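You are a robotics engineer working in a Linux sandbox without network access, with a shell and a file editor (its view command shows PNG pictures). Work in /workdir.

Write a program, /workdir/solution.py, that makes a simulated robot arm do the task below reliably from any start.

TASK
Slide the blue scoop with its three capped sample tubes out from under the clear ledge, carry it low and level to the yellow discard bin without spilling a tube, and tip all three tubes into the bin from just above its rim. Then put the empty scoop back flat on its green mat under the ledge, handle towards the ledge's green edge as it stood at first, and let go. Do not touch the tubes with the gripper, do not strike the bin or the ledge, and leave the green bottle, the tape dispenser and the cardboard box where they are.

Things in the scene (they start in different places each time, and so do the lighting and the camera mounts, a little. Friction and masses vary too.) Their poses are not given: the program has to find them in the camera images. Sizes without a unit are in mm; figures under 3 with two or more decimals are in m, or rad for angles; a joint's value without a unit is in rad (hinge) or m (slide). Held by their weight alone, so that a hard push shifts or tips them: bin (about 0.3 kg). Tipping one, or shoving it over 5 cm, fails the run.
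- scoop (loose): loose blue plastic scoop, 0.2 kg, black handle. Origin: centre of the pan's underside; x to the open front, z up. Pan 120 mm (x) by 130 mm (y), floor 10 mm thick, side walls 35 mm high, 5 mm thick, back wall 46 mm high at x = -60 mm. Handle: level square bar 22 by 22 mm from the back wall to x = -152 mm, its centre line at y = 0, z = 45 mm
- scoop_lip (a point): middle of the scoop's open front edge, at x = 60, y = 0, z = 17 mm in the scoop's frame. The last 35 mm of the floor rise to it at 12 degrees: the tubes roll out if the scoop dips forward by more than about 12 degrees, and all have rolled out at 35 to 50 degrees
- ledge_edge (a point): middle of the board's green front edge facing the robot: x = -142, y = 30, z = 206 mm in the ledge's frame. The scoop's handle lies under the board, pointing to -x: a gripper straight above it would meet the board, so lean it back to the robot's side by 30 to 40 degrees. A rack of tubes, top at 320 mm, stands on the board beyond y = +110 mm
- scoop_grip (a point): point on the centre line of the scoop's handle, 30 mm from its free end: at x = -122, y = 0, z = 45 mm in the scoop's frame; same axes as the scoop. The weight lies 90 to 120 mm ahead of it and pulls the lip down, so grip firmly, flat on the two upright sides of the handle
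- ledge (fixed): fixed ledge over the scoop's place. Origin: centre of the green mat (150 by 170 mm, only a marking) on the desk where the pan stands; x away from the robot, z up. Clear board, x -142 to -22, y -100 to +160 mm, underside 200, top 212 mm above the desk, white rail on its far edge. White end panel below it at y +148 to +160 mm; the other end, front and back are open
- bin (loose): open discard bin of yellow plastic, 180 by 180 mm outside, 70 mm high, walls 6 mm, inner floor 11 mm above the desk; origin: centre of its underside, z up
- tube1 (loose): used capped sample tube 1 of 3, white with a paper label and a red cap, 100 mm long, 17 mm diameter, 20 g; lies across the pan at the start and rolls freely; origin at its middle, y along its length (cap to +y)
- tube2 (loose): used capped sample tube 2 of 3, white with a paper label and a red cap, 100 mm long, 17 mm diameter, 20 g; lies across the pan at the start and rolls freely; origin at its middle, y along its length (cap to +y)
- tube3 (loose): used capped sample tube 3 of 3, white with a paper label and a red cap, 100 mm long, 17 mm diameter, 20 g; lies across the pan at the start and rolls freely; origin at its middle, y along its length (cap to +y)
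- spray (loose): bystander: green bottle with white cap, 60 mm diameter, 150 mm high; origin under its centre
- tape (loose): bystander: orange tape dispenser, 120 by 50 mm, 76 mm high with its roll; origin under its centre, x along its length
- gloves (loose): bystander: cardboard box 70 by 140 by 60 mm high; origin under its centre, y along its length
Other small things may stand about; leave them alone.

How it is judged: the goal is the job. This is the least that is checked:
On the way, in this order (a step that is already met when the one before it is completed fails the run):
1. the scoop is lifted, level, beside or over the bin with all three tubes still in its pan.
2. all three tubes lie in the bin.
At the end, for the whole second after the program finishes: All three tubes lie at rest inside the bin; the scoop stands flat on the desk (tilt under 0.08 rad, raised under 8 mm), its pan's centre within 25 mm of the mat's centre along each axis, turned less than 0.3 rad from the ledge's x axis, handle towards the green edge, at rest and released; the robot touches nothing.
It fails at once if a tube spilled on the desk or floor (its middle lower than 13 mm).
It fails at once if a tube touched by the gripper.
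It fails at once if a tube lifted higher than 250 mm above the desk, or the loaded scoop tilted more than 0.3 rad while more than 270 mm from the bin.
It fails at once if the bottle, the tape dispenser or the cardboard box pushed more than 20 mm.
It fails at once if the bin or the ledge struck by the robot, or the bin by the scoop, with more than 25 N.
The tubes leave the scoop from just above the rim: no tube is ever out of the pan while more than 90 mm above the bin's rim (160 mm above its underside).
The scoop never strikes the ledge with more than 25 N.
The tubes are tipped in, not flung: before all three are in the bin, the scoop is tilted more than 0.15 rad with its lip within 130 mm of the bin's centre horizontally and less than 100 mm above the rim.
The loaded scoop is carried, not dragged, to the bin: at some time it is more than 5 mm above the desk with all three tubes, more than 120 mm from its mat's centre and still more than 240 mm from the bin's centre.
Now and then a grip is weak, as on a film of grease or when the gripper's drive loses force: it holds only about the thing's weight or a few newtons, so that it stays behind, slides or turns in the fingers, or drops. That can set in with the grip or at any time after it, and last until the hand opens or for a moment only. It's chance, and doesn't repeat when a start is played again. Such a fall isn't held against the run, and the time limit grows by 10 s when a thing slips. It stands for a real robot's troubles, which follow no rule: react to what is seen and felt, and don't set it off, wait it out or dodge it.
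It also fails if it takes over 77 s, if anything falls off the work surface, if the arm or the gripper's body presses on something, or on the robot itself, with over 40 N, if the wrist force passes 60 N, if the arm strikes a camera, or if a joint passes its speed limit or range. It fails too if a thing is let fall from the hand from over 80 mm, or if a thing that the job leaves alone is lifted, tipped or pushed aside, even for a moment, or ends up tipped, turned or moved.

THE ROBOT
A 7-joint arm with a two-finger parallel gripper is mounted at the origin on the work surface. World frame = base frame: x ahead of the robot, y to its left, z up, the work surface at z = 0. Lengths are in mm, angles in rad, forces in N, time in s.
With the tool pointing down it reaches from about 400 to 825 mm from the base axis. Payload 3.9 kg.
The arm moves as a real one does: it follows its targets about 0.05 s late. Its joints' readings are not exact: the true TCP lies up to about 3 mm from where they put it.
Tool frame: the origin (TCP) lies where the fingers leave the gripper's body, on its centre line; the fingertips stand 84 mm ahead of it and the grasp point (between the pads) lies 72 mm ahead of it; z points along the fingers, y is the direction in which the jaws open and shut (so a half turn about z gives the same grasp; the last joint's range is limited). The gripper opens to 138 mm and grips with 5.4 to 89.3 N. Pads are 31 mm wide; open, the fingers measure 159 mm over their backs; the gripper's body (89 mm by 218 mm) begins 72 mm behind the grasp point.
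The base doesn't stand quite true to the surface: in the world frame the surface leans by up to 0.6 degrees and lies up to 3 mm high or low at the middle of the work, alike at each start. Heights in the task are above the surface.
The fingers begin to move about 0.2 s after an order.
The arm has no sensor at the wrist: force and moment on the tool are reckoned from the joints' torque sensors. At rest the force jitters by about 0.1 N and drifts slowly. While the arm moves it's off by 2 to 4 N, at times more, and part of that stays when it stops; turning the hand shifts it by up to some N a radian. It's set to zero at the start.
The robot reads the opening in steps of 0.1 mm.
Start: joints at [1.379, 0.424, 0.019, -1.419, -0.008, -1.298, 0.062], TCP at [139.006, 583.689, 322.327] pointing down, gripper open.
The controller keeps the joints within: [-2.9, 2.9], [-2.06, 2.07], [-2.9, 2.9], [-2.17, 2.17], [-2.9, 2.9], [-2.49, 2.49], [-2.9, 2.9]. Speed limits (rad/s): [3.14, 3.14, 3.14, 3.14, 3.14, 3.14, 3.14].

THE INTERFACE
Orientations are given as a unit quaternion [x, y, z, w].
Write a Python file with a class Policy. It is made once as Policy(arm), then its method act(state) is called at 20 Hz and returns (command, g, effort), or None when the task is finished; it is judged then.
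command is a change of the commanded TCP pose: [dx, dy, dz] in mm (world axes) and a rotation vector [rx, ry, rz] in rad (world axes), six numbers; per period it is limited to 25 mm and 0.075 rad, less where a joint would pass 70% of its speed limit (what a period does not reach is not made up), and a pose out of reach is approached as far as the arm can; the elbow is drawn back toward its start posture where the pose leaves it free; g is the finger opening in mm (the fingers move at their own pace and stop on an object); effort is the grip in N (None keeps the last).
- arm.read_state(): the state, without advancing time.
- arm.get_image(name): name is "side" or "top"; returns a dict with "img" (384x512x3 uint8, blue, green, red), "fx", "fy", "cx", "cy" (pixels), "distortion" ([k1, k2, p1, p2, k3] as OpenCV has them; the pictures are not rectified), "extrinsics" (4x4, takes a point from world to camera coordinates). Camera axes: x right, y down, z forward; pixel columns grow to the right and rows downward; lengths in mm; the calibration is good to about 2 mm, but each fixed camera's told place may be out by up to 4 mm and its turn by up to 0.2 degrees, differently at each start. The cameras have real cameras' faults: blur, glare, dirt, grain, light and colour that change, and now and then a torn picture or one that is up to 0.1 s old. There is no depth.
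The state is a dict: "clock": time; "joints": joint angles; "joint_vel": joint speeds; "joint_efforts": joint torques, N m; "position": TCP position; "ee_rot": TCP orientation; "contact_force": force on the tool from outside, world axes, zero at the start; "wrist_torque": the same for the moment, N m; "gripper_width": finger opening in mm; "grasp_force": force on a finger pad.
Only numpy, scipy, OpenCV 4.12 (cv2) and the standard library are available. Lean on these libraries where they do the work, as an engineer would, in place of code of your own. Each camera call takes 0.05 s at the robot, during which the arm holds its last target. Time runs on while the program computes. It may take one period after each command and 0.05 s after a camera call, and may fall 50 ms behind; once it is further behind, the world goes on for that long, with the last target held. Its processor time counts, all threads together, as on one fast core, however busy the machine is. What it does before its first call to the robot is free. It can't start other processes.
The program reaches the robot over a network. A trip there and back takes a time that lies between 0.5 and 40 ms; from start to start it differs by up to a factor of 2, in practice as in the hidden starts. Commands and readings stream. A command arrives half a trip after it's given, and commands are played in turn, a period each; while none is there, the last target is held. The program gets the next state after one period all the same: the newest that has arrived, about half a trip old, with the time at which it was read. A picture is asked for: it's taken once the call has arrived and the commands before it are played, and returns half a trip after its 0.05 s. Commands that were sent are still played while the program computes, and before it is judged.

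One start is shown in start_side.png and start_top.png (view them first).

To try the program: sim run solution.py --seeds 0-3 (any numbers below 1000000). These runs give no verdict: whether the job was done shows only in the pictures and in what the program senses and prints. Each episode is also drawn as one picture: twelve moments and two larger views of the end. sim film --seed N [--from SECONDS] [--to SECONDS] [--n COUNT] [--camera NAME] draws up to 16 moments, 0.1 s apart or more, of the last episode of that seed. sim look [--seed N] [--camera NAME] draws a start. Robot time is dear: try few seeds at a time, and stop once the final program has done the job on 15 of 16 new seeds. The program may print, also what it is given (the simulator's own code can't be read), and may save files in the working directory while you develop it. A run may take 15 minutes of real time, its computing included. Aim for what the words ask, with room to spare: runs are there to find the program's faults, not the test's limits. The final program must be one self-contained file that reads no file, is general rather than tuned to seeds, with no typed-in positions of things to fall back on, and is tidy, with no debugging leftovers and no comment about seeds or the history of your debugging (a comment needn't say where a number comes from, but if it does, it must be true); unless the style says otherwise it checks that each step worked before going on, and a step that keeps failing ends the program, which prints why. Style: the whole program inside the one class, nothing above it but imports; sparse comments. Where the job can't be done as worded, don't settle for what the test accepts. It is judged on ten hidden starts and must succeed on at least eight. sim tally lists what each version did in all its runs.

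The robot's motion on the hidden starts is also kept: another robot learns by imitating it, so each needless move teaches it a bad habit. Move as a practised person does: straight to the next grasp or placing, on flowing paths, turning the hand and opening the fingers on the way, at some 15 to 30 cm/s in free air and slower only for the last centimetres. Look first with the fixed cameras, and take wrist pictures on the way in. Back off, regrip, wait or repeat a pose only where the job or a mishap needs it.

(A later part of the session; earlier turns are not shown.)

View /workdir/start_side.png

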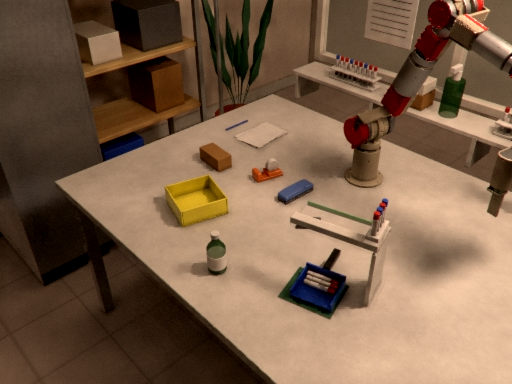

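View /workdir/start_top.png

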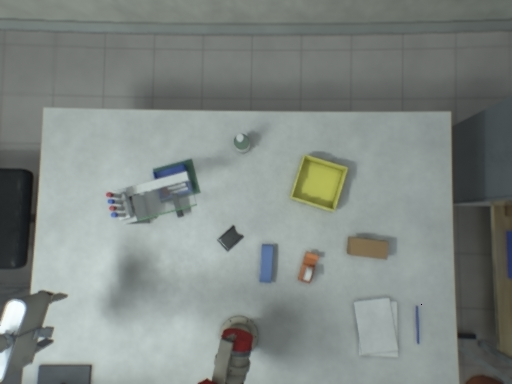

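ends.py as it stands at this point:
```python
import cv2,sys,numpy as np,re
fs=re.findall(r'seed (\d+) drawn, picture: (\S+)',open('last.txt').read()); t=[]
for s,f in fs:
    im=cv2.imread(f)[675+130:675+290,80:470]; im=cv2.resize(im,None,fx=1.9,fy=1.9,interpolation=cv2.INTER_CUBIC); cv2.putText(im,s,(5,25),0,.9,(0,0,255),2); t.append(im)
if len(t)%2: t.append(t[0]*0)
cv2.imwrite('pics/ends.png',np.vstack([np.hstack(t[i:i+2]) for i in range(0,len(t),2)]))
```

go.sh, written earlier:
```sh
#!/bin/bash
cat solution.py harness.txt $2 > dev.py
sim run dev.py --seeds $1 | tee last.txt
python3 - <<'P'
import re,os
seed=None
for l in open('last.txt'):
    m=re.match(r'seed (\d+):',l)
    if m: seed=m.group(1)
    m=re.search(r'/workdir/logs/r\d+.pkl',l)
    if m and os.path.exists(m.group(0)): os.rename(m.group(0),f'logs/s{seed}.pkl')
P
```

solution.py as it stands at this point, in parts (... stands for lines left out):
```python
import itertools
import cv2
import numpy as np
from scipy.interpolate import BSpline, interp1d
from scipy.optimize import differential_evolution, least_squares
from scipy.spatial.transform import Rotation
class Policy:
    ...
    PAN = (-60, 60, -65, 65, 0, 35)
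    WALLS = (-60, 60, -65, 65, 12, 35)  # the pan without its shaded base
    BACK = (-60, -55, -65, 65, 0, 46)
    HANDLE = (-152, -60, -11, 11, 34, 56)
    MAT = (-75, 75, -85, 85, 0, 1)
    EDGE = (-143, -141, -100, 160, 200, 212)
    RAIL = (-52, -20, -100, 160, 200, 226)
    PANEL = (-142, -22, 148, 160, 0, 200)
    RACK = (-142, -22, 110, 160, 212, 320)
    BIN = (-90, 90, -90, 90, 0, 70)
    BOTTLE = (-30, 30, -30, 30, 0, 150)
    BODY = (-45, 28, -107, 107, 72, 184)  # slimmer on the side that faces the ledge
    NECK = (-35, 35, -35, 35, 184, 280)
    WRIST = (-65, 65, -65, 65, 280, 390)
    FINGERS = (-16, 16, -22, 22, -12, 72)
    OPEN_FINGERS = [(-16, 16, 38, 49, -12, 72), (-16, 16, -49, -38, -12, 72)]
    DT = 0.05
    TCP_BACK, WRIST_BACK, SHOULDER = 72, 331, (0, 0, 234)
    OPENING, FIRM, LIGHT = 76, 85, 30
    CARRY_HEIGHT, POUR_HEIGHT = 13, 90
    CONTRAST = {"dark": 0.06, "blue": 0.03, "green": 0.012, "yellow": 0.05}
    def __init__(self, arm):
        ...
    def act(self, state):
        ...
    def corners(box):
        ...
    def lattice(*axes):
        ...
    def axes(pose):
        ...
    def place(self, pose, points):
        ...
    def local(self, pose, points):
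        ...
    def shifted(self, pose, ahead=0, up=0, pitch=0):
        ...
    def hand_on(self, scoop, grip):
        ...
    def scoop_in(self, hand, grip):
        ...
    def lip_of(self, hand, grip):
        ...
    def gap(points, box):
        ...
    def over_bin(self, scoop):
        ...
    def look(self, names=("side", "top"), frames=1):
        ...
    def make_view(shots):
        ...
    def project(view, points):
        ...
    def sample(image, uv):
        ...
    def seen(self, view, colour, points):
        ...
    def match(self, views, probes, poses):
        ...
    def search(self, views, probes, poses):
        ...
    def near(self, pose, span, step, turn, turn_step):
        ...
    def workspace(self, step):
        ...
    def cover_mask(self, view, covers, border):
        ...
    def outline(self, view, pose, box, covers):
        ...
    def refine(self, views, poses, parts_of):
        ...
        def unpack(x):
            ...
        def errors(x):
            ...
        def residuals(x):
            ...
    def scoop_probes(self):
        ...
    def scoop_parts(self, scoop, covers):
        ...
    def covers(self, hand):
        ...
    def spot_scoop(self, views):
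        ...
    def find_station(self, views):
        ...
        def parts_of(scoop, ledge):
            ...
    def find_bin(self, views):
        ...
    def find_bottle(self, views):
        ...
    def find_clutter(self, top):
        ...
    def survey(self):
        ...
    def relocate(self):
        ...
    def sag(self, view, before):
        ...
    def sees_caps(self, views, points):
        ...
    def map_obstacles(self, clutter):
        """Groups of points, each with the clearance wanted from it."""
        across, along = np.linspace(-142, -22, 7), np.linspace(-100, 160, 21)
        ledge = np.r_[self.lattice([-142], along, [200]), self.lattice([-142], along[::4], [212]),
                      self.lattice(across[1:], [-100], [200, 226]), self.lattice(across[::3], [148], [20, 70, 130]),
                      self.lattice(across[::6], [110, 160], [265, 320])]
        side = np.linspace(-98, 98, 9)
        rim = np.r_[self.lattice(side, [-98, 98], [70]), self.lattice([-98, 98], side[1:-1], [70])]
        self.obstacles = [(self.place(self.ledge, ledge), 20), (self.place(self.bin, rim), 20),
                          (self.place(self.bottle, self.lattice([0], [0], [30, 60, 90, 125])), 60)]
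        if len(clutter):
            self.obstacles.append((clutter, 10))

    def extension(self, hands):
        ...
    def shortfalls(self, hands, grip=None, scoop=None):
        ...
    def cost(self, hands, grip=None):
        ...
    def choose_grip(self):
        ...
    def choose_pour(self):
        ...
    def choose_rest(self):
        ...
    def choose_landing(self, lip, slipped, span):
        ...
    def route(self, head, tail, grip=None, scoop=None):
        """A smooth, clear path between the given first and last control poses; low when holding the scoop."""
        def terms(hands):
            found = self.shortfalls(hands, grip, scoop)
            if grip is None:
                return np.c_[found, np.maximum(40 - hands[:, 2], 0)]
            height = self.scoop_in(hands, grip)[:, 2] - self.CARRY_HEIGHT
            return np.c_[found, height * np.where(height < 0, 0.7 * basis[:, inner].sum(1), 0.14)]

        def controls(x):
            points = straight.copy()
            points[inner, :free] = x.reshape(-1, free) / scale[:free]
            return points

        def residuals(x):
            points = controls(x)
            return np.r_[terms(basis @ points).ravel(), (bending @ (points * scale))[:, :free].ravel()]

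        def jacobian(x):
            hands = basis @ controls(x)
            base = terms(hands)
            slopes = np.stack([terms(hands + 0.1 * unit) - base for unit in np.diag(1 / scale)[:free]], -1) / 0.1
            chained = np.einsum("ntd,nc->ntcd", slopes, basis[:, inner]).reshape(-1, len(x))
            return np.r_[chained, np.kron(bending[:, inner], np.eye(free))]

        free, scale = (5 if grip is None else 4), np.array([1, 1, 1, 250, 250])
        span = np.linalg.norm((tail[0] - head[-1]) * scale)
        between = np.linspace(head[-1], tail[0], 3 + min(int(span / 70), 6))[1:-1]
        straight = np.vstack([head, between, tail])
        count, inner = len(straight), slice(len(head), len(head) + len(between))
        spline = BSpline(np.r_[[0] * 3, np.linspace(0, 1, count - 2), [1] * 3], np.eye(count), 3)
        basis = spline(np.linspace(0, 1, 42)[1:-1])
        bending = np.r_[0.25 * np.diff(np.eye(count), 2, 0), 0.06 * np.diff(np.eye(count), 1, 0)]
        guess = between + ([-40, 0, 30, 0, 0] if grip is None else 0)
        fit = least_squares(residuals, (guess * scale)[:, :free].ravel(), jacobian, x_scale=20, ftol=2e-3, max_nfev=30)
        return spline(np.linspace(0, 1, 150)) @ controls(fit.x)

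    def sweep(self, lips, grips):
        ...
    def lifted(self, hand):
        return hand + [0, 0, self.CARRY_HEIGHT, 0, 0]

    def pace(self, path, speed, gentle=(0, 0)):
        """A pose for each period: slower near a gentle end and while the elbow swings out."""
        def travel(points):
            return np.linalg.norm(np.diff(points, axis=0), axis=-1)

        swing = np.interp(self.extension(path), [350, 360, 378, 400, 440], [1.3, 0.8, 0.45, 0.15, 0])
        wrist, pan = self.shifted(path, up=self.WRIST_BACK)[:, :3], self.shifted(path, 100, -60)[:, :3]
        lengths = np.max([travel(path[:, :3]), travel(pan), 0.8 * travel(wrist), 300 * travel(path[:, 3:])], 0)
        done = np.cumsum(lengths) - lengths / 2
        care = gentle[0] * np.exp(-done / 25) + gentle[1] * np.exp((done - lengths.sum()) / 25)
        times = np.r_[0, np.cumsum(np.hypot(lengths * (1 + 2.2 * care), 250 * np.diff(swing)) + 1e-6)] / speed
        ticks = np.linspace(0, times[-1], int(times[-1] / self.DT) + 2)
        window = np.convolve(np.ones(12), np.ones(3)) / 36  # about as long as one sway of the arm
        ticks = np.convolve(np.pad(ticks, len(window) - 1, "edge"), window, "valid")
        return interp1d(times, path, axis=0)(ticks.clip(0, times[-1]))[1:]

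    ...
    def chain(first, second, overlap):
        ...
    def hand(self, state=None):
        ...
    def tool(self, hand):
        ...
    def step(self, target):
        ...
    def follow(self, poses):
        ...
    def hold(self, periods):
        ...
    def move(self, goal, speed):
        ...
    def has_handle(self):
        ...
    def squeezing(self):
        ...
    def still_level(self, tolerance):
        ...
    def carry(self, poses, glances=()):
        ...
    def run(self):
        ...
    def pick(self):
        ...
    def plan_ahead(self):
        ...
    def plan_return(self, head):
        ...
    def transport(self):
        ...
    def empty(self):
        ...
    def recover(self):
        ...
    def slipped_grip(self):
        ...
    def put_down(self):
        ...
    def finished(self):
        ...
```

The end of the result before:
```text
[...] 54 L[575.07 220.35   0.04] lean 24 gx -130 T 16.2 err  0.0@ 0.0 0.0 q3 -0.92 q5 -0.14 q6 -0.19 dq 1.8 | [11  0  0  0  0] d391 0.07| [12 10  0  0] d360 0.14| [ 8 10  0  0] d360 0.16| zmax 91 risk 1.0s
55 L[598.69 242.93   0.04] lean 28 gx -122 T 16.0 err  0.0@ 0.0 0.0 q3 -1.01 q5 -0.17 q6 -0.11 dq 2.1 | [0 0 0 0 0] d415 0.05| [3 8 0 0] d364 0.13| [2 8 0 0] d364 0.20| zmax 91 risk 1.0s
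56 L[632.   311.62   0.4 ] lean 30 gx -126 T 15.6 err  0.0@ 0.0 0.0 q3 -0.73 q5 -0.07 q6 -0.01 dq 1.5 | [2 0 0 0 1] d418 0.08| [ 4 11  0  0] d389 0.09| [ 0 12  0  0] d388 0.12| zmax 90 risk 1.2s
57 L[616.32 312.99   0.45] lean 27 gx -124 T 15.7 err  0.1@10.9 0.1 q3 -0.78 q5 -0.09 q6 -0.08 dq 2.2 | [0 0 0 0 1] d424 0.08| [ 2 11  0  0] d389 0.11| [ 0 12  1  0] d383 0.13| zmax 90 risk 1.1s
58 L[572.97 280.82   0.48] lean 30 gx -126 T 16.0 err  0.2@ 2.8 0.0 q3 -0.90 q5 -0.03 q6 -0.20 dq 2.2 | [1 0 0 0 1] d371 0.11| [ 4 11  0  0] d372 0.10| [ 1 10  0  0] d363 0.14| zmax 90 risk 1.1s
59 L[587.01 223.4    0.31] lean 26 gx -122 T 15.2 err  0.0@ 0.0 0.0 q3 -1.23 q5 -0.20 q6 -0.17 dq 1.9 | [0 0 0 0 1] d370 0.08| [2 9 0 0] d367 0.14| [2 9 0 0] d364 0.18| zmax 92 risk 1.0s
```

```bash
cd /workdir; python3 - <<'E'
s=open('solution.py').read()
def rep(a,b):
    global s
    assert a in s,a
    s=s.replace(a,b)
rep('''            found = self.shortfalls(hands, grip, scoop)
''','''            found = self.shortfalls(hands, grip, scoop)
            found = found * (1 + found / 4)
''')
rep('''        guess = between + ([-40, 0, 30, 0, 0] if grip is None else 0)
        fit = least_squares(residuals, (guess * scale)[:, :free].ravel(), jacobian, x_scale=20, ftol=2e-3, max_nfev=30)
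        return spline(np.linspace(0, 1, 150)) @ controls(fit.x)
''','''        bulge, fits = np.sin(np.linspace(0, np.pi, len(between) + 2)[1:-1, None]), []
        for detour in ([-40, 0, 30, 0, 0],) if grip is None else ([10, 0, 0, 0.15, 0], [30, 0, 0, 0.5, 0], [0, 0, 60, 0, 0]):
            guess = ((between + bulge * detour) * scale)[:, :free].ravel()
            fits.append(least_squares(residuals, guess, jacobian, x_scale=20, ftol=2e-3, max_nfev=30))
            if self.shortfalls(basis @ controls(fits[-1].x), grip, scoop)[5:-5].max() < 7:
                break
        return spline(np.linspace(0, 1, 150)) @ controls(min(fits, key=lambda fit: fit.cost).x)
''')
rep("(self.place(self.bin, rim), 20)","(self.place(self.bin, rim), 21)")
open('solution.py','w').write(s)
E
OMP_NUM_THREADS=1 python3 off.py 0 60 | sed 's/s 0|/|/g'
```

```text
 0 L[627.1  313.05   0.2 ] lean 30 gx -130 T 15.9 err  0.2@11.1 0.1 q3 -1.03 q5 -0.08 q6 -0.03 dq 2.2 | [2 0 0 0 1] d423 0.08| [4 5 0 0] d377 0.21| [2 5 0 0] d377 0.16| zmax 93 risk 1.2s
 1 L[570.28 249.46   0.43] lean 28 gx -130 T 16.4 err  0.0@ 0.0 0.0 q3 -1.08 q5 -0.16 q6 -0.18 dq 1.7 | [7 0 0 0 1] d364 0.14| [8 3 0 0] d363 0.15| [1 5 0 0] d362 0.18| zmax 93 risk 1.2s
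 2 L[595.23 319.8    0.2 ] lean 30 gx -128 T 15.9 err  0.9@ 4.4 0.2 q3 -1.25 q5 -0.18 q6 -0.01 dq 2.2 | [1 0 0 0 1] d401 0.08| [4 5 0 0] d368 0.13| [2 3 0 0] d366 0.11| zmax 93 risk 1.1s
 3 L[573.22 291.36   0.05] lean 28 gx -128 T 16.9 err  0.5@ 4.0 0.1 q3 -1.08 q5 -0.16 q6 -0.11 dq 2.2 | [3 0 0 0 0] d437 0.06| [4 6 2 0] d362 0.15| [3 5 2 0] d362 0.23| zmax 92 risk 1.4s
 4 L[622.81 319.92   0.39] lean 30 gx -128 T 15.5 err  0.0@ 0.0 0.0 q3 -1.05 q5 -0.27 q6 0.01 dq 1.7 | [1 0 0 0 1] d418 0.09| [3 5 0 0] d392 0.13| [0 4 0 0] d391 0.09| zmax 94 risk 1.1s
 5 L[622.3  220.37   0.48] lean 27 gx -122 T 14.4 err  0.0@ 0.0 0.0 q3 -0.78 q5 -0.06 q6 -0.14 dq 1.2 | [1 0 0 0 1] d392 0.13| [0 4 1 0] d387 0.15| [0 4 1 0] d386 0.14| zmax 95 risk 1.0s
 6 L[618.56 268.96   0.43] lean 30 gx -130 T 15.2 err  0.0@ 0.0 0.0 q3 -1.23 q5 -0.23 q6 -0.00 dq 2.1 | [3 0 0 0 1] d394 0.08| [5 4 2 0] d375 0.16| [1 4 1 0] d374 0.15| zmax 96 risk 1.1s
 7 L[586.28 317.16   0.06] lean 27 gx -122 T 15.8 err  2.3@ 4.0 0.2 q3 -1.09 q5 -0.20 q6 -0.11 dq 2.2 | [0 0 0 0 0] d443 0.05| [1 6 0 0] d378 0.13| [2 4 0 0] d370 0.15| zmax 93 risk 1.1s
 8 L[574.33 310.76   0.31] lean 27 gx -122 T 15.4 err  0.0@ 0.0 0.0 q3 -0.74 q5 -0.06 q6 -0.08 dq 1.9 | [0 0 0 0 1] d394 0.10| [1 4 0 0] d384 0.09| [1 4 0 0] d384 0.09| zmax 93 risk 1.2s
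 9 L[629.5  252.62   0.04] lean 30 gx -130 T 15.8 err  8.1@ 4.5 0.2 q3 -1.22 q5 -0.18 q6 -0.04 dq 2.2 | [1 0 0 0 0] d436 0.04| [4 4 0 0] d369 0.15| [2 5 0 0] d368 0.12| zmax 93 risk 0.9s
10 L[631.22 319.26   0.47] lean 28 gx -122 T 16.0 err  0.6@11.1 0.3 q3 -0.83 q5 -0.08 q6 -0.07 dq 2.2 | [1 0 0 0 1] d433 0.11| [2 5 1 0] d384 0.13| [0 5 1 0] d384 0.11| zmax 94 risk 1.2s
11 L[571.26 319.98   0.04] lean 27 gx -122 T 16.0 err  0.3@ 3.8 0.0 q3 -1.18 q5 -0.21 q6 -0.12 dq 2.2 | [0 0 0 0 0] d418 0.07| [2 6 0 0] d370 0.25| [2 5 0 0] d366 0.20| zmax 93 risk 1.1s
12 L[571.36 273.88   0.38] lean 30 gx -130 T 16.0 err  0.0@ 0.0 0.0 q3 -1.14 q5 -0.14 q6 -0.10 dq 1.7 | [2 0 0 0 1] d367 0.10| [4 4 3 0] d363 0.12| [1 4 3 0] d363 0.13| zmax 93 risk 1.6s
13 L[629.65 220.08   0.48] lean 27 gx -122 T 14.5 err  0.0@ 0.0 0.0 q3 -0.78 q5 -0.06 q6 -0.12 dq 1.2 | [0 0 0 0 1] d407 0.13| [0 5 1 0] d385 0.16| [0 4 1 0] d386 0.20| zmax 93 risk 1.1s
14 L[626.76 281.     0.28] lean 27 gx -122 T 15.7 err  0.0@ 0.0 0.0 q3 -1.04 q5 -0.06 q6 -0.10 dq 2.1 | [0 0 0 0 0] d432 0.09| [1 5 0 0] d377 0.29| [0 5 0 0] d389 0.12| zmax 92 risk 1.2s
15 L[593.89 319.71   0.47] lean 30 gx -124 T 15.6 err  0.0@ 0.0 0.0 q3 -1.17 q5 -0.22 q6 -0.02 dq 1.9 | [1 0 0 0 1] d397 0.14| [3 6 1 0] d382 0.11| [1 6 1 0] d382 0.18| zmax 93 risk 1.1s
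16 L[612.58 222.32   0.48] lean 27 gx -122 T 14.7 err  0.0@ 0.0 0.0 q3 -0.94 q5 -0.05 q6 -0.15 dq 1.4 | [1 0 0 0 1] d386 0.12| [2 3 0 0] d377 0.13| [1 4 0 0] d376 0.16| zmax 95 risk 1.0s
17 L[631.46 296.63   0.11] lean 27 gx -122 T 15.0 err  0.0@ 0.0 0.0 q3 -1.15 q5 -0.26 q6 -0.13 dq 1.7 | [5 0 0 0 0] d454 0.07| [5 5 0 0] d380 0.15| [1 5 0 0] d382 0.15| zmax 95 risk 1.0s
18 L[579.79 317.05   0.29] lean 30 gx -128 T 15.6 err  2.3@12.6 1.0 q3 -1.08 q5 -0.19 q6 -0.02 dq 2.2 | [2 0 0 0 1] d386 0.08| [4 5 0 0] d379 0.14| [2 4 0 0] d368 0.16| zmax 95 risk 1.2s
19 L[575.88 318.71   0.08] lean 29 gx -126 T 16.2 err  0.1@ 4.4 0.0 q3 -1.18 q5 -0.19 q6 -0.06 dq 2.2 | [0 0 0 0 0] d408 0.07| [3 6 2 0] d369 0.15| [2 4 2 0] d365 0.14| zmax 91 risk 1.2s
20 L[582.02 221.53   0.48] lean 25 gx -124 T 15.1 err  0.0@ 0.0 0.0 q3 -0.83 q5 -0.05 q6 -0.26 dq 1.8 | [1 0 0 0 1] d374 0.15| [2 5 0 0] d375 0.11| [2 5 0 0] d378 0.13| zmax 94 risk 1.1s
21 L[611.78 319.73   0.47] lean 27 gx -122 T 15.1 err  0.5@10.6 0.3 q3 -0.88 q5 -0.18 q6 -0.08 dq 2.2 | [0 0 0 0 1] d420 0.09| [0 6 0 0] d388 0.14| [0 6 0 0] d388 0.12| zmax 93 risk 1.1s
22 L[622.74 220.33   0.04] lean 30 gx -130 T 15.8 err  8.8@ 4.9 0.2 q3 -0.90 q5 -0.17 q6 -0.06 dq 2.2 | [3 0 0 0 0] d415 0.07| [5 4 2 0] d363 0.16| [2 4 1 0] d363 0.13| zmax 94 risk 1.4s
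23 L[604.47 278.73   0.18] lean 27 gx -122 T 15.2 err  2.6@ 4.0 0.0 q3 -1.12 q5 -0.22 q6 -0.09 dq 2.2 | [0 0 0 0 1] d419 0.10| [2 5 0 0] d382 0.11| [1 6 0 0] d385 0.15| zmax 92 risk 1.0s
24 L[592.2  278.94   0.26] lean 30 gx -126 T 15.5 err  0.0@ 0.0 0.0 q3 -0.80 q5 -0.06 q6 -0.02 dq 2.0 | [2 0 0 0 1] d386 0.08| [4 4 0 0] d377 0.17| [1 5 0 0] d380 0.22| zmax 96 risk 1.1s
25 L[632.   238.03   0.04] lean 27 gx -124 T 15.5 err  0.0@ 0.0 0.0 q3 -1.16 q5 -0.16 q6 -0.13 dq 1.9 | [0 0 0 0 0] d440 0.07| [3 4 0 0] d363 0.16| [1 4 0 0] d383 0.15| zmax 94 risk 1.2s
26 L[625.33 220.12   0.37] lean 30 gx -126 T 15.4 err  0.0@ 0.0 0.0 q3 -1.10 q5 -0.18 q6 -0.07 dq 2.0 | [1 0 0 0 1] d390 0.08| [3 4 2 0] d370 0.16| [1 4 2 0] d370 0.18| zmax 95 risk 1.2s
27 L[626.26 225.7    0.04] lean 27 gx -122 T 15.2 err  0.0@ 0.0 0.0 q3 -1.02 q5 -0.10 q6 -0.10 dq 2.1 | [0 0 0 0 0] d426 0.07| [2 4 0 0] d364 0.21| [2 4 0 0] d365 0.20| zmax 94 risk 1.3s
28 L[631.99 220.46   0.15] lean 27 gx -122 T 14.7 err  0.0@ 0.0 0.0 q3 -1.17 q5 -0.24 q6 -0.07 dq 2.0 | [0 0 0 0 1] d405 0.09| [2 4 0 0] d377 0.14| [2 4 0 0] d374 0.15| zmax 95 risk 1.1s
29 L[570.08 307.21   0.48] lean 27 gx -122 T 15.0 err  0.0@ 0.0 0.0 q3 -0.94 q5 -0.05 q6 -0.11 dq 1.3 | [1 0 0 0 1] d389 0.13| [3 4 0 0] d378 0.13| [1 4 0 0] d378 0.17| zmax 95 risk 1.0s
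30 L[579.49 220.49   0.46] lean 25 gx -126 T 15.5 err  0.6@10.9 0.3 q3 -0.91 q5 -0.04 q6 -0.27 dq 2.2 | [1 0 0 0 1] d377 0.16| [3 5 1 0] d378 0.23| [1 5 1 0] d373 0.14| zmax 94 risk 1.0s
31 L[631.96 293.29   0.48] lean 27 gx -122 T 15.0 err  0.0@ 0.0 0.0 q3 -0.70 q5 -0.07 q6 -0.10 dq 1.2 | [0 0 0 0 1] d426 0.13| [1 5 0 0] d395 0.10| [0 5 0 0] d396 0.13| zmax 95 risk 1.1s
32 L[571.59 280.9    0.41] lean 27 gx -122 T 15.7 err  0.1@11.0 0.1 q3 -1.07 q5 -0.21 q6 -0.14 dq 2.2 | [1 0 0 0 1] d374 0.09| [2 4 0 0] d376 0.15| [1 5 0 0] d380 0.18| zmax 96 risk 1.1s
33 L[590.46 317.44   0.39] lean 29 gx -126 T 16.0 err  0.0@ 0.0 0.0 q3 -1.12 q5 -0.22 q6 -0.03 dq 2.1 | [1 0 0 0 1] d395 0.11| [3 6 0 0] d385 0.15| [1 4 0 0] d366 0.14| zmax 93 risk 1.2s
34 L[570.   225.63   0.13] lean 25 gx -131 T 17.0 err  5.8@ 1.8 1.0 q3 -1.16 q5 -0.21 q6 -0.19 dq 2.2 | [15  0  0  0  0] d364 0.11| [15  4  0  0] d362 0.58| [4 3 0 0] d362 0.16| zmax 91 risk 2.8s
35 L[588.29 320.     0.09] lean 30 gx -124 T 15.8 err  4.1@12.8 2.5 q3 -1.20 q5 -0.30 q6 -0.16 dq 2.2 | [8 0 0 0 0] d416 0.14| [9 4 0 2] d379 0.28| [2 4 0 0] d364 0.13| zmax 90 risk 1.9s
36 L[575.86 310.66   0.35] lean 27 gx -122 T 15.7 err  0.0@ 0.0 0.0 q3 -0.82 q5 -0.06 q6 -0.08 dq 2.1 | [0 0 0 0 1] d400 0.10| [1 3 1 0] d383 0.21| [1 5 1 0] d382 0.13| zmax 95 risk 1.2s
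37 L[603.75 220.13   0.16] lean 29 gx -126 T 15.1 err  1.8@ 4.6 0.1 q3 -1.04 q5 -0.16 q6 -0.04 dq 2.2 | [1 0 0 0 1] d387 0.08| [4 4 1 0] d371 0.15| [1 4 1 0] d370 0.13| zmax 95 risk 1.1s
38 L[623.94 278.96   0.48] lean 29 gx -126 T 15.6 err  0.3@10.9 0.2 q3 -0.93 q5 -0.12 q6 -0.05 dq 2.2 | [1 0 0 0 1] d407 0.13| [3 4 1 0] d383 0.22| [0 5 1 0] d383 0.14| zmax 92 risk 1.1s
39 L[597.81 228.92   0.17] lean 27 gx -122 T 15.4 err  4.4@ 4.2 0.4 q3 -1.17 q5 -0.23 q6 -0.09 dq 2.2 | [0 0 0 0 1] d389 0.09| [1 4 0 0] d374 0.16| [1 4 0 0] d374 0.12| zmax 95 risk 1.1s
40 L[603.27 319.96   0.36] lean 28 gx -124 T 15.7 err  0.0@ 0.0 0.0 q3 -1.07 q5 -0.24 q6 -0.05 dq 2.1 | [0 0 0 0 1] d409 0.08| [2 6 0 0] d387 0.15| [1 4 0 0] d380 0.17| zmax 92 risk 1.2s
41 L[570.29 312.65   0.21] lean 27 gx -122 T 15.7 err  0.0@ 0.0 0.0 q3 -0.80 q5 -0.08 q6 -0.09 dq 1.4 | [0 0 0 0 1] d391 0.14| [2 4 0 0] d376 0.14| [1 3 0 0] d374 0.14| zmax 92 risk 1.1s
42 L[621.76 220.13   0.25] lean 27 gx -122 T 14.5 err  0.0@ 0.0 0.0 q3 -0.77 q5 -0.07 q6 -0.08 dq 1.9 | [0 0 0 0 1] d393 0.08| [0 4 0 0] d390 0.15| [1 3 0 0] d389 0.16| zmax 93 risk 0.9s
43 L[631.97 220.     0.45] lean 29 gx -124 T 15.4 err  0.0@ 0.0 0.0 q3 -0.82 q5 -0.01 q6 -0.07 dq 2.1 | [0 0 0 0 1] d401 0.13| [2 5 2 0] d372 0.14| [0 4 2 0] d373 0.16| zmax 94 risk 1.1s
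44 L[576.6  227.67   0.04] lean 23 gx -128 T 15.2 err  0.0@ 0.0 0.0 q3 -0.91 q5 -0.10 q6 -0.19 dq 1.6 | [3 0 0 0 1] d387 0.07| [4 4 0 0] d362 0.15| [3 4 0 0] d362 0.15| zmax 94 risk 1.1s
45 L[604.58 242.97   0.35] lean 27 gx -122 T 15.1 err  0.0@ 0.0 0.0 q3 -0.79 q5 -0.07 q6 -0.10 dq 1.4 | [0 0 0 0 1] d387 0.09| [1 5 0 0] d389 0.17| [0 3 0 0] d377 0.16| zmax 95 risk 1.0s
46 L[631.95 228.65   0.48] lean 27 gx -122 T 14.7 err  0.0@ 0.0 0.0 q3 -0.71 q5 -0.07 q6 -0.11 dq 1.6 | [1 0 0 0 1] d408 0.11| [3 6 0 0] d395 0.15| [0 6 0 0] d396 0.13| zmax 93 risk 1.1s
47 L[600.3  318.64   0.46] lean 27 gx -122 T 15.2 err  0.3@10.6 0.2 q3 -1.03 q5 -0.23 q6 -0.07 dq 2.2 | [0 0 0 0 1] d411 0.09| [0 4 0 0] d388 0.12| [0 5 0 0] d388 0.13| zmax 96 risk 1.1s
48 L[584.05 249.71   0.18] lean 27 gx -124 T 15.7 err  0.0@ 0.0 0.0 q3 -0.84 q5 -0.08 q6 -0.09 dq 1.6 | [1 0 0 0 1] d391 0.08| [3 6 0 0] d368 0.19| [1 6 0 0] d368 0.14| zmax 93 risk 1.1s
49 L[582.22 240.96   0.48] lean 28 gx -130 T 16.3 err  0.0@ 0.0 0.0 q3 -1.23 q5 -0.24 q6 -0.19 dq 1.8 | [5 0 0 0 1] d369 0.16| [7 5 1 0] d368 0.19| [1 4 2 0] d365 0.20| zmax 94 risk 1.4s
50 L[573.32 220.22   0.38] lean 26 gx -130 T 16.4 err  0.0@ 0.0 0.0 q3 -1.16 q5 -0.21 q6 -0.24 dq 2.0 | [8 0 0 0 1] d365 0.09| [8 5 0 0] d363 0.14| [2 4 0 0] d362 0.13| zmax 94 risk 1.2s
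51 L[629.58 279.56   0.47] lean 29 gx -126 T 15.0 err  0.0@ 0.0 0.0 q3 -1.14 q5 -0.25 q6 -0.02 dq 1.9 | [1 0 0 0 1] d412 0.09| [3 4 0 0] d392 0.13| [1 4 0 0] d393 0.09| zmax 95 risk 1.0s
52 L[604.08 320.     0.48] lean 27 gx -122 T 15.0 err  0.0@ 0.0 0.0 q3 -0.80 q5 -0.08 q6 -0.08 dq 1.2 | [0 0 0 0 1] d413 0.10| [0 5 0 0] d388 0.11| [0 5 0 0] d394 0.10| zmax 92 risk 1.1s
53 L[570.   224.93   0.04] lean 22 gx -130 T 16.7 err  6.6@ 4.8 0.8 q3 -0.94 q5 -0.15 q6 -0.23 dq 2.2 | [6 0 0 0 0] d391 0.07| [7 4 0 1] d361 0.15| [5 4 0 1] d361 0.23| zmax 95 risk 1.2s
54 L[575.07 220.35   0.04] lean 24 gx -130 T 16.7 err  0.0@ 0.0 0.0 q3 -1.12 q5 -0.09 q6 -0.22 dq 1.8 | [11  0  0  0  1] d377 0.06| [11  5  0  0] d363 0.57| [2 3 0 0] d362 0.50| zmax 92 risk 2.9s
55 L[598.69 242.93   0.04] lean 28 gx -122 T 16.2 err  3.5@ 4.0 0.7 q3 -0.93 q5 -0.17 q6 -0.11 dq 2.2 | [0 0 0 0 0] d415 0.07| [2 5 1 0] d366 0.16| [1 4 0 0] d366 0.20| zmax 94 risk 1.1s
56 L[632.   311.62   0.4 ] lean 30 gx -126 T 15.7 err  0.0@ 0.0 0.0 q3 -0.74 q5 -0.08 q6 -0.01 dq 1.5 | [2 0 0 0 1] d416 0.08| [4 5 0 0] d393 0.12| [0 5 0 0] d393 0.11| zmax 94 risk 1.1s
57 L[616.32 312.99   0.45] lean 27 gx -124 T 15.7 err  0.2@10.9 0.1 q3 -0.83 q5 -0.09 q6 -0.08 dq 2.2 | [0 0 0 0 1] d424 0.08| [2 5 0 0] d390 0.12| [0 6 0 0] d391 0.08| zmax 93 risk 1.1s
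58 L[572.97 280.82   0.48] lean 30 gx -126 T 16.1 err  0.5@ 2.8 0.1 q3 -0.89 q5 -0.03 q6 -0.19 dq 2.2 | [1 0 0 0 1] d372 0.13| [3 5 0 0] d374 0.13| [0 5 0 0] d363 0.23| zmax 93 risk 1.1s
59 L[587.01 223.4    0.31] lean 26 gx -122 T 15.4 err  0.0@ 0.0 0.0 q3 -1.15 q5 -0.25 q6 -0.17 dq 2.2 | [0 0 0 0 1] d370 0.10| [1 4 0 0] d371 0.15| [2 4 0 0] d375 0.19| zmax 95 risk 1.1s
```

```bash
cd /workdir; python3 - <<'E'
s=open('solution.py').read()
def rep(a,b):
    global s
    assert a in s,a
    s=s.replace(a,b)
rep("[350, 360, 378, 400, 440], [1.3, 0.8, 0.45, 0.15, 0])","[350, 360, 378, 400, 425, 450], [2.4, 1.8, 1.25, 0.65, 0.15, 0])")
rep("250 * np.diff(swing)","170 * np.diff(swing)")
rep("slower near a gentle end and while the elbow swings out","slower near a gentle end and while elbow and wrist swing round")
open('solution.py','w').write(s)
E
OMP_NUM_THREADS=1 python3 off.py 0 60 | cut -c1-100 | awk '{print}' | grep -v "err  0\.[0-9]"; ./go.sh 20-23; python3 ends.py
```

View /workdir/pics/ends.png

```text
 9 L[629.5  252.62   0.04] lean 30 gx -130 T 17.1 err  4.6@ 4.9 0.1 q3 -1.22 q5 -0.19 q6 -0.04 dq 2.
18 L[579.79 317.05   0.29] lean 30 gx -128 T 16.6 err  2.4@13.6 1.0 q3 -1.08 q5 -0.19 q6 -0.02 dq 2.
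22 L[622.74 220.33   0.04] lean 30 gx -130 T 17.1 err  6.1@ 5.4 0.1 q3 -0.89 q5 -0.17 q6 -0.06 dq 2.
35 L[588.29 320.     0.09] lean 30 gx -124 T 17.0 err  4.1@13.8 2.5 q3 -1.21 q5 -0.29 q6 -0.16 dq 2.
37 L[603.75 220.13   0.16] lean 29 gx -126 T 16.1 err  1.7@ 4.9 0.1 q3 -1.04 q5 -0.17 q6 -0.04 dq 2.
39 L[597.81 228.92   0.17] lean 27 gx -122 T 16.4 err  3.2@ 4.4 0.3 q3 -1.17 q5 -0.24 q6 -0.09 dq 2.
53 L[570.   224.93   0.04] lean 22 gx -130 T 17.9 err  6.2@ 5.1 0.7 q3 -0.94 q5 -0.15 q6 -0.23 dq 2.
seed 20: ran (19.5 s, 0.76 s of it while the program computed)
  peaks (forces smoothed over 0.04 s; joint_speed as a share of its limit): {'wrist_N': 5.39, 'joint_speed': 0.59}
  printed:
    /workdir/logs/r220380479499.pkl
    Done: the scoop is empty and on its mat, and there are tubes in the bin.
seed 21: ran (19.69 s, 0.66 s of it while the program computed)
  peaks (forces smoothed over 0.04 s; joint_speed as a share of its limit): {'wrist_N': 5.42, 'joint_speed': 0.77}
  printed:
    /workdir/logs/r220380454751.pkl
    Done: the scoop is empty and on its mat, and there are tubes in the bin.
seed 22: ran (19.61 s, 0.66 s of it while the program computed)
  peaks (forces smoothed over 0.04 s; joint_speed as a share of its limit): {'wrist_N': 7.88, 'joint_speed': 0.64}
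  printed:
    /workdir/logs/r220380467013.pkl
    Done: the scoop is empty and on its mat, and there are tubes in the bin.
seed 23: ran (19.49 s, 0.61 s of it while the program computed)
  peaks (forces smoothed over 0.04 s; joint_speed as a share of its limit): {'wrist_N': 6.82, 'joint_speed': 0.64}
  printed:
    /workdir/logs/r220380454992.pkl
    Done: the scoop is empty and on its mat, and there are tubes in the bin.
seed 20 drawn, picture: /workdir/pics/film_32_20.png
seed 21 drawn, picture: /workdir/pics/film_32_21.png
seed 22 drawn, picture: /workdir/pics/film_32_22.png
seed 23 drawn, picture: /workdir/pics/film_32_23.png
4 run
```

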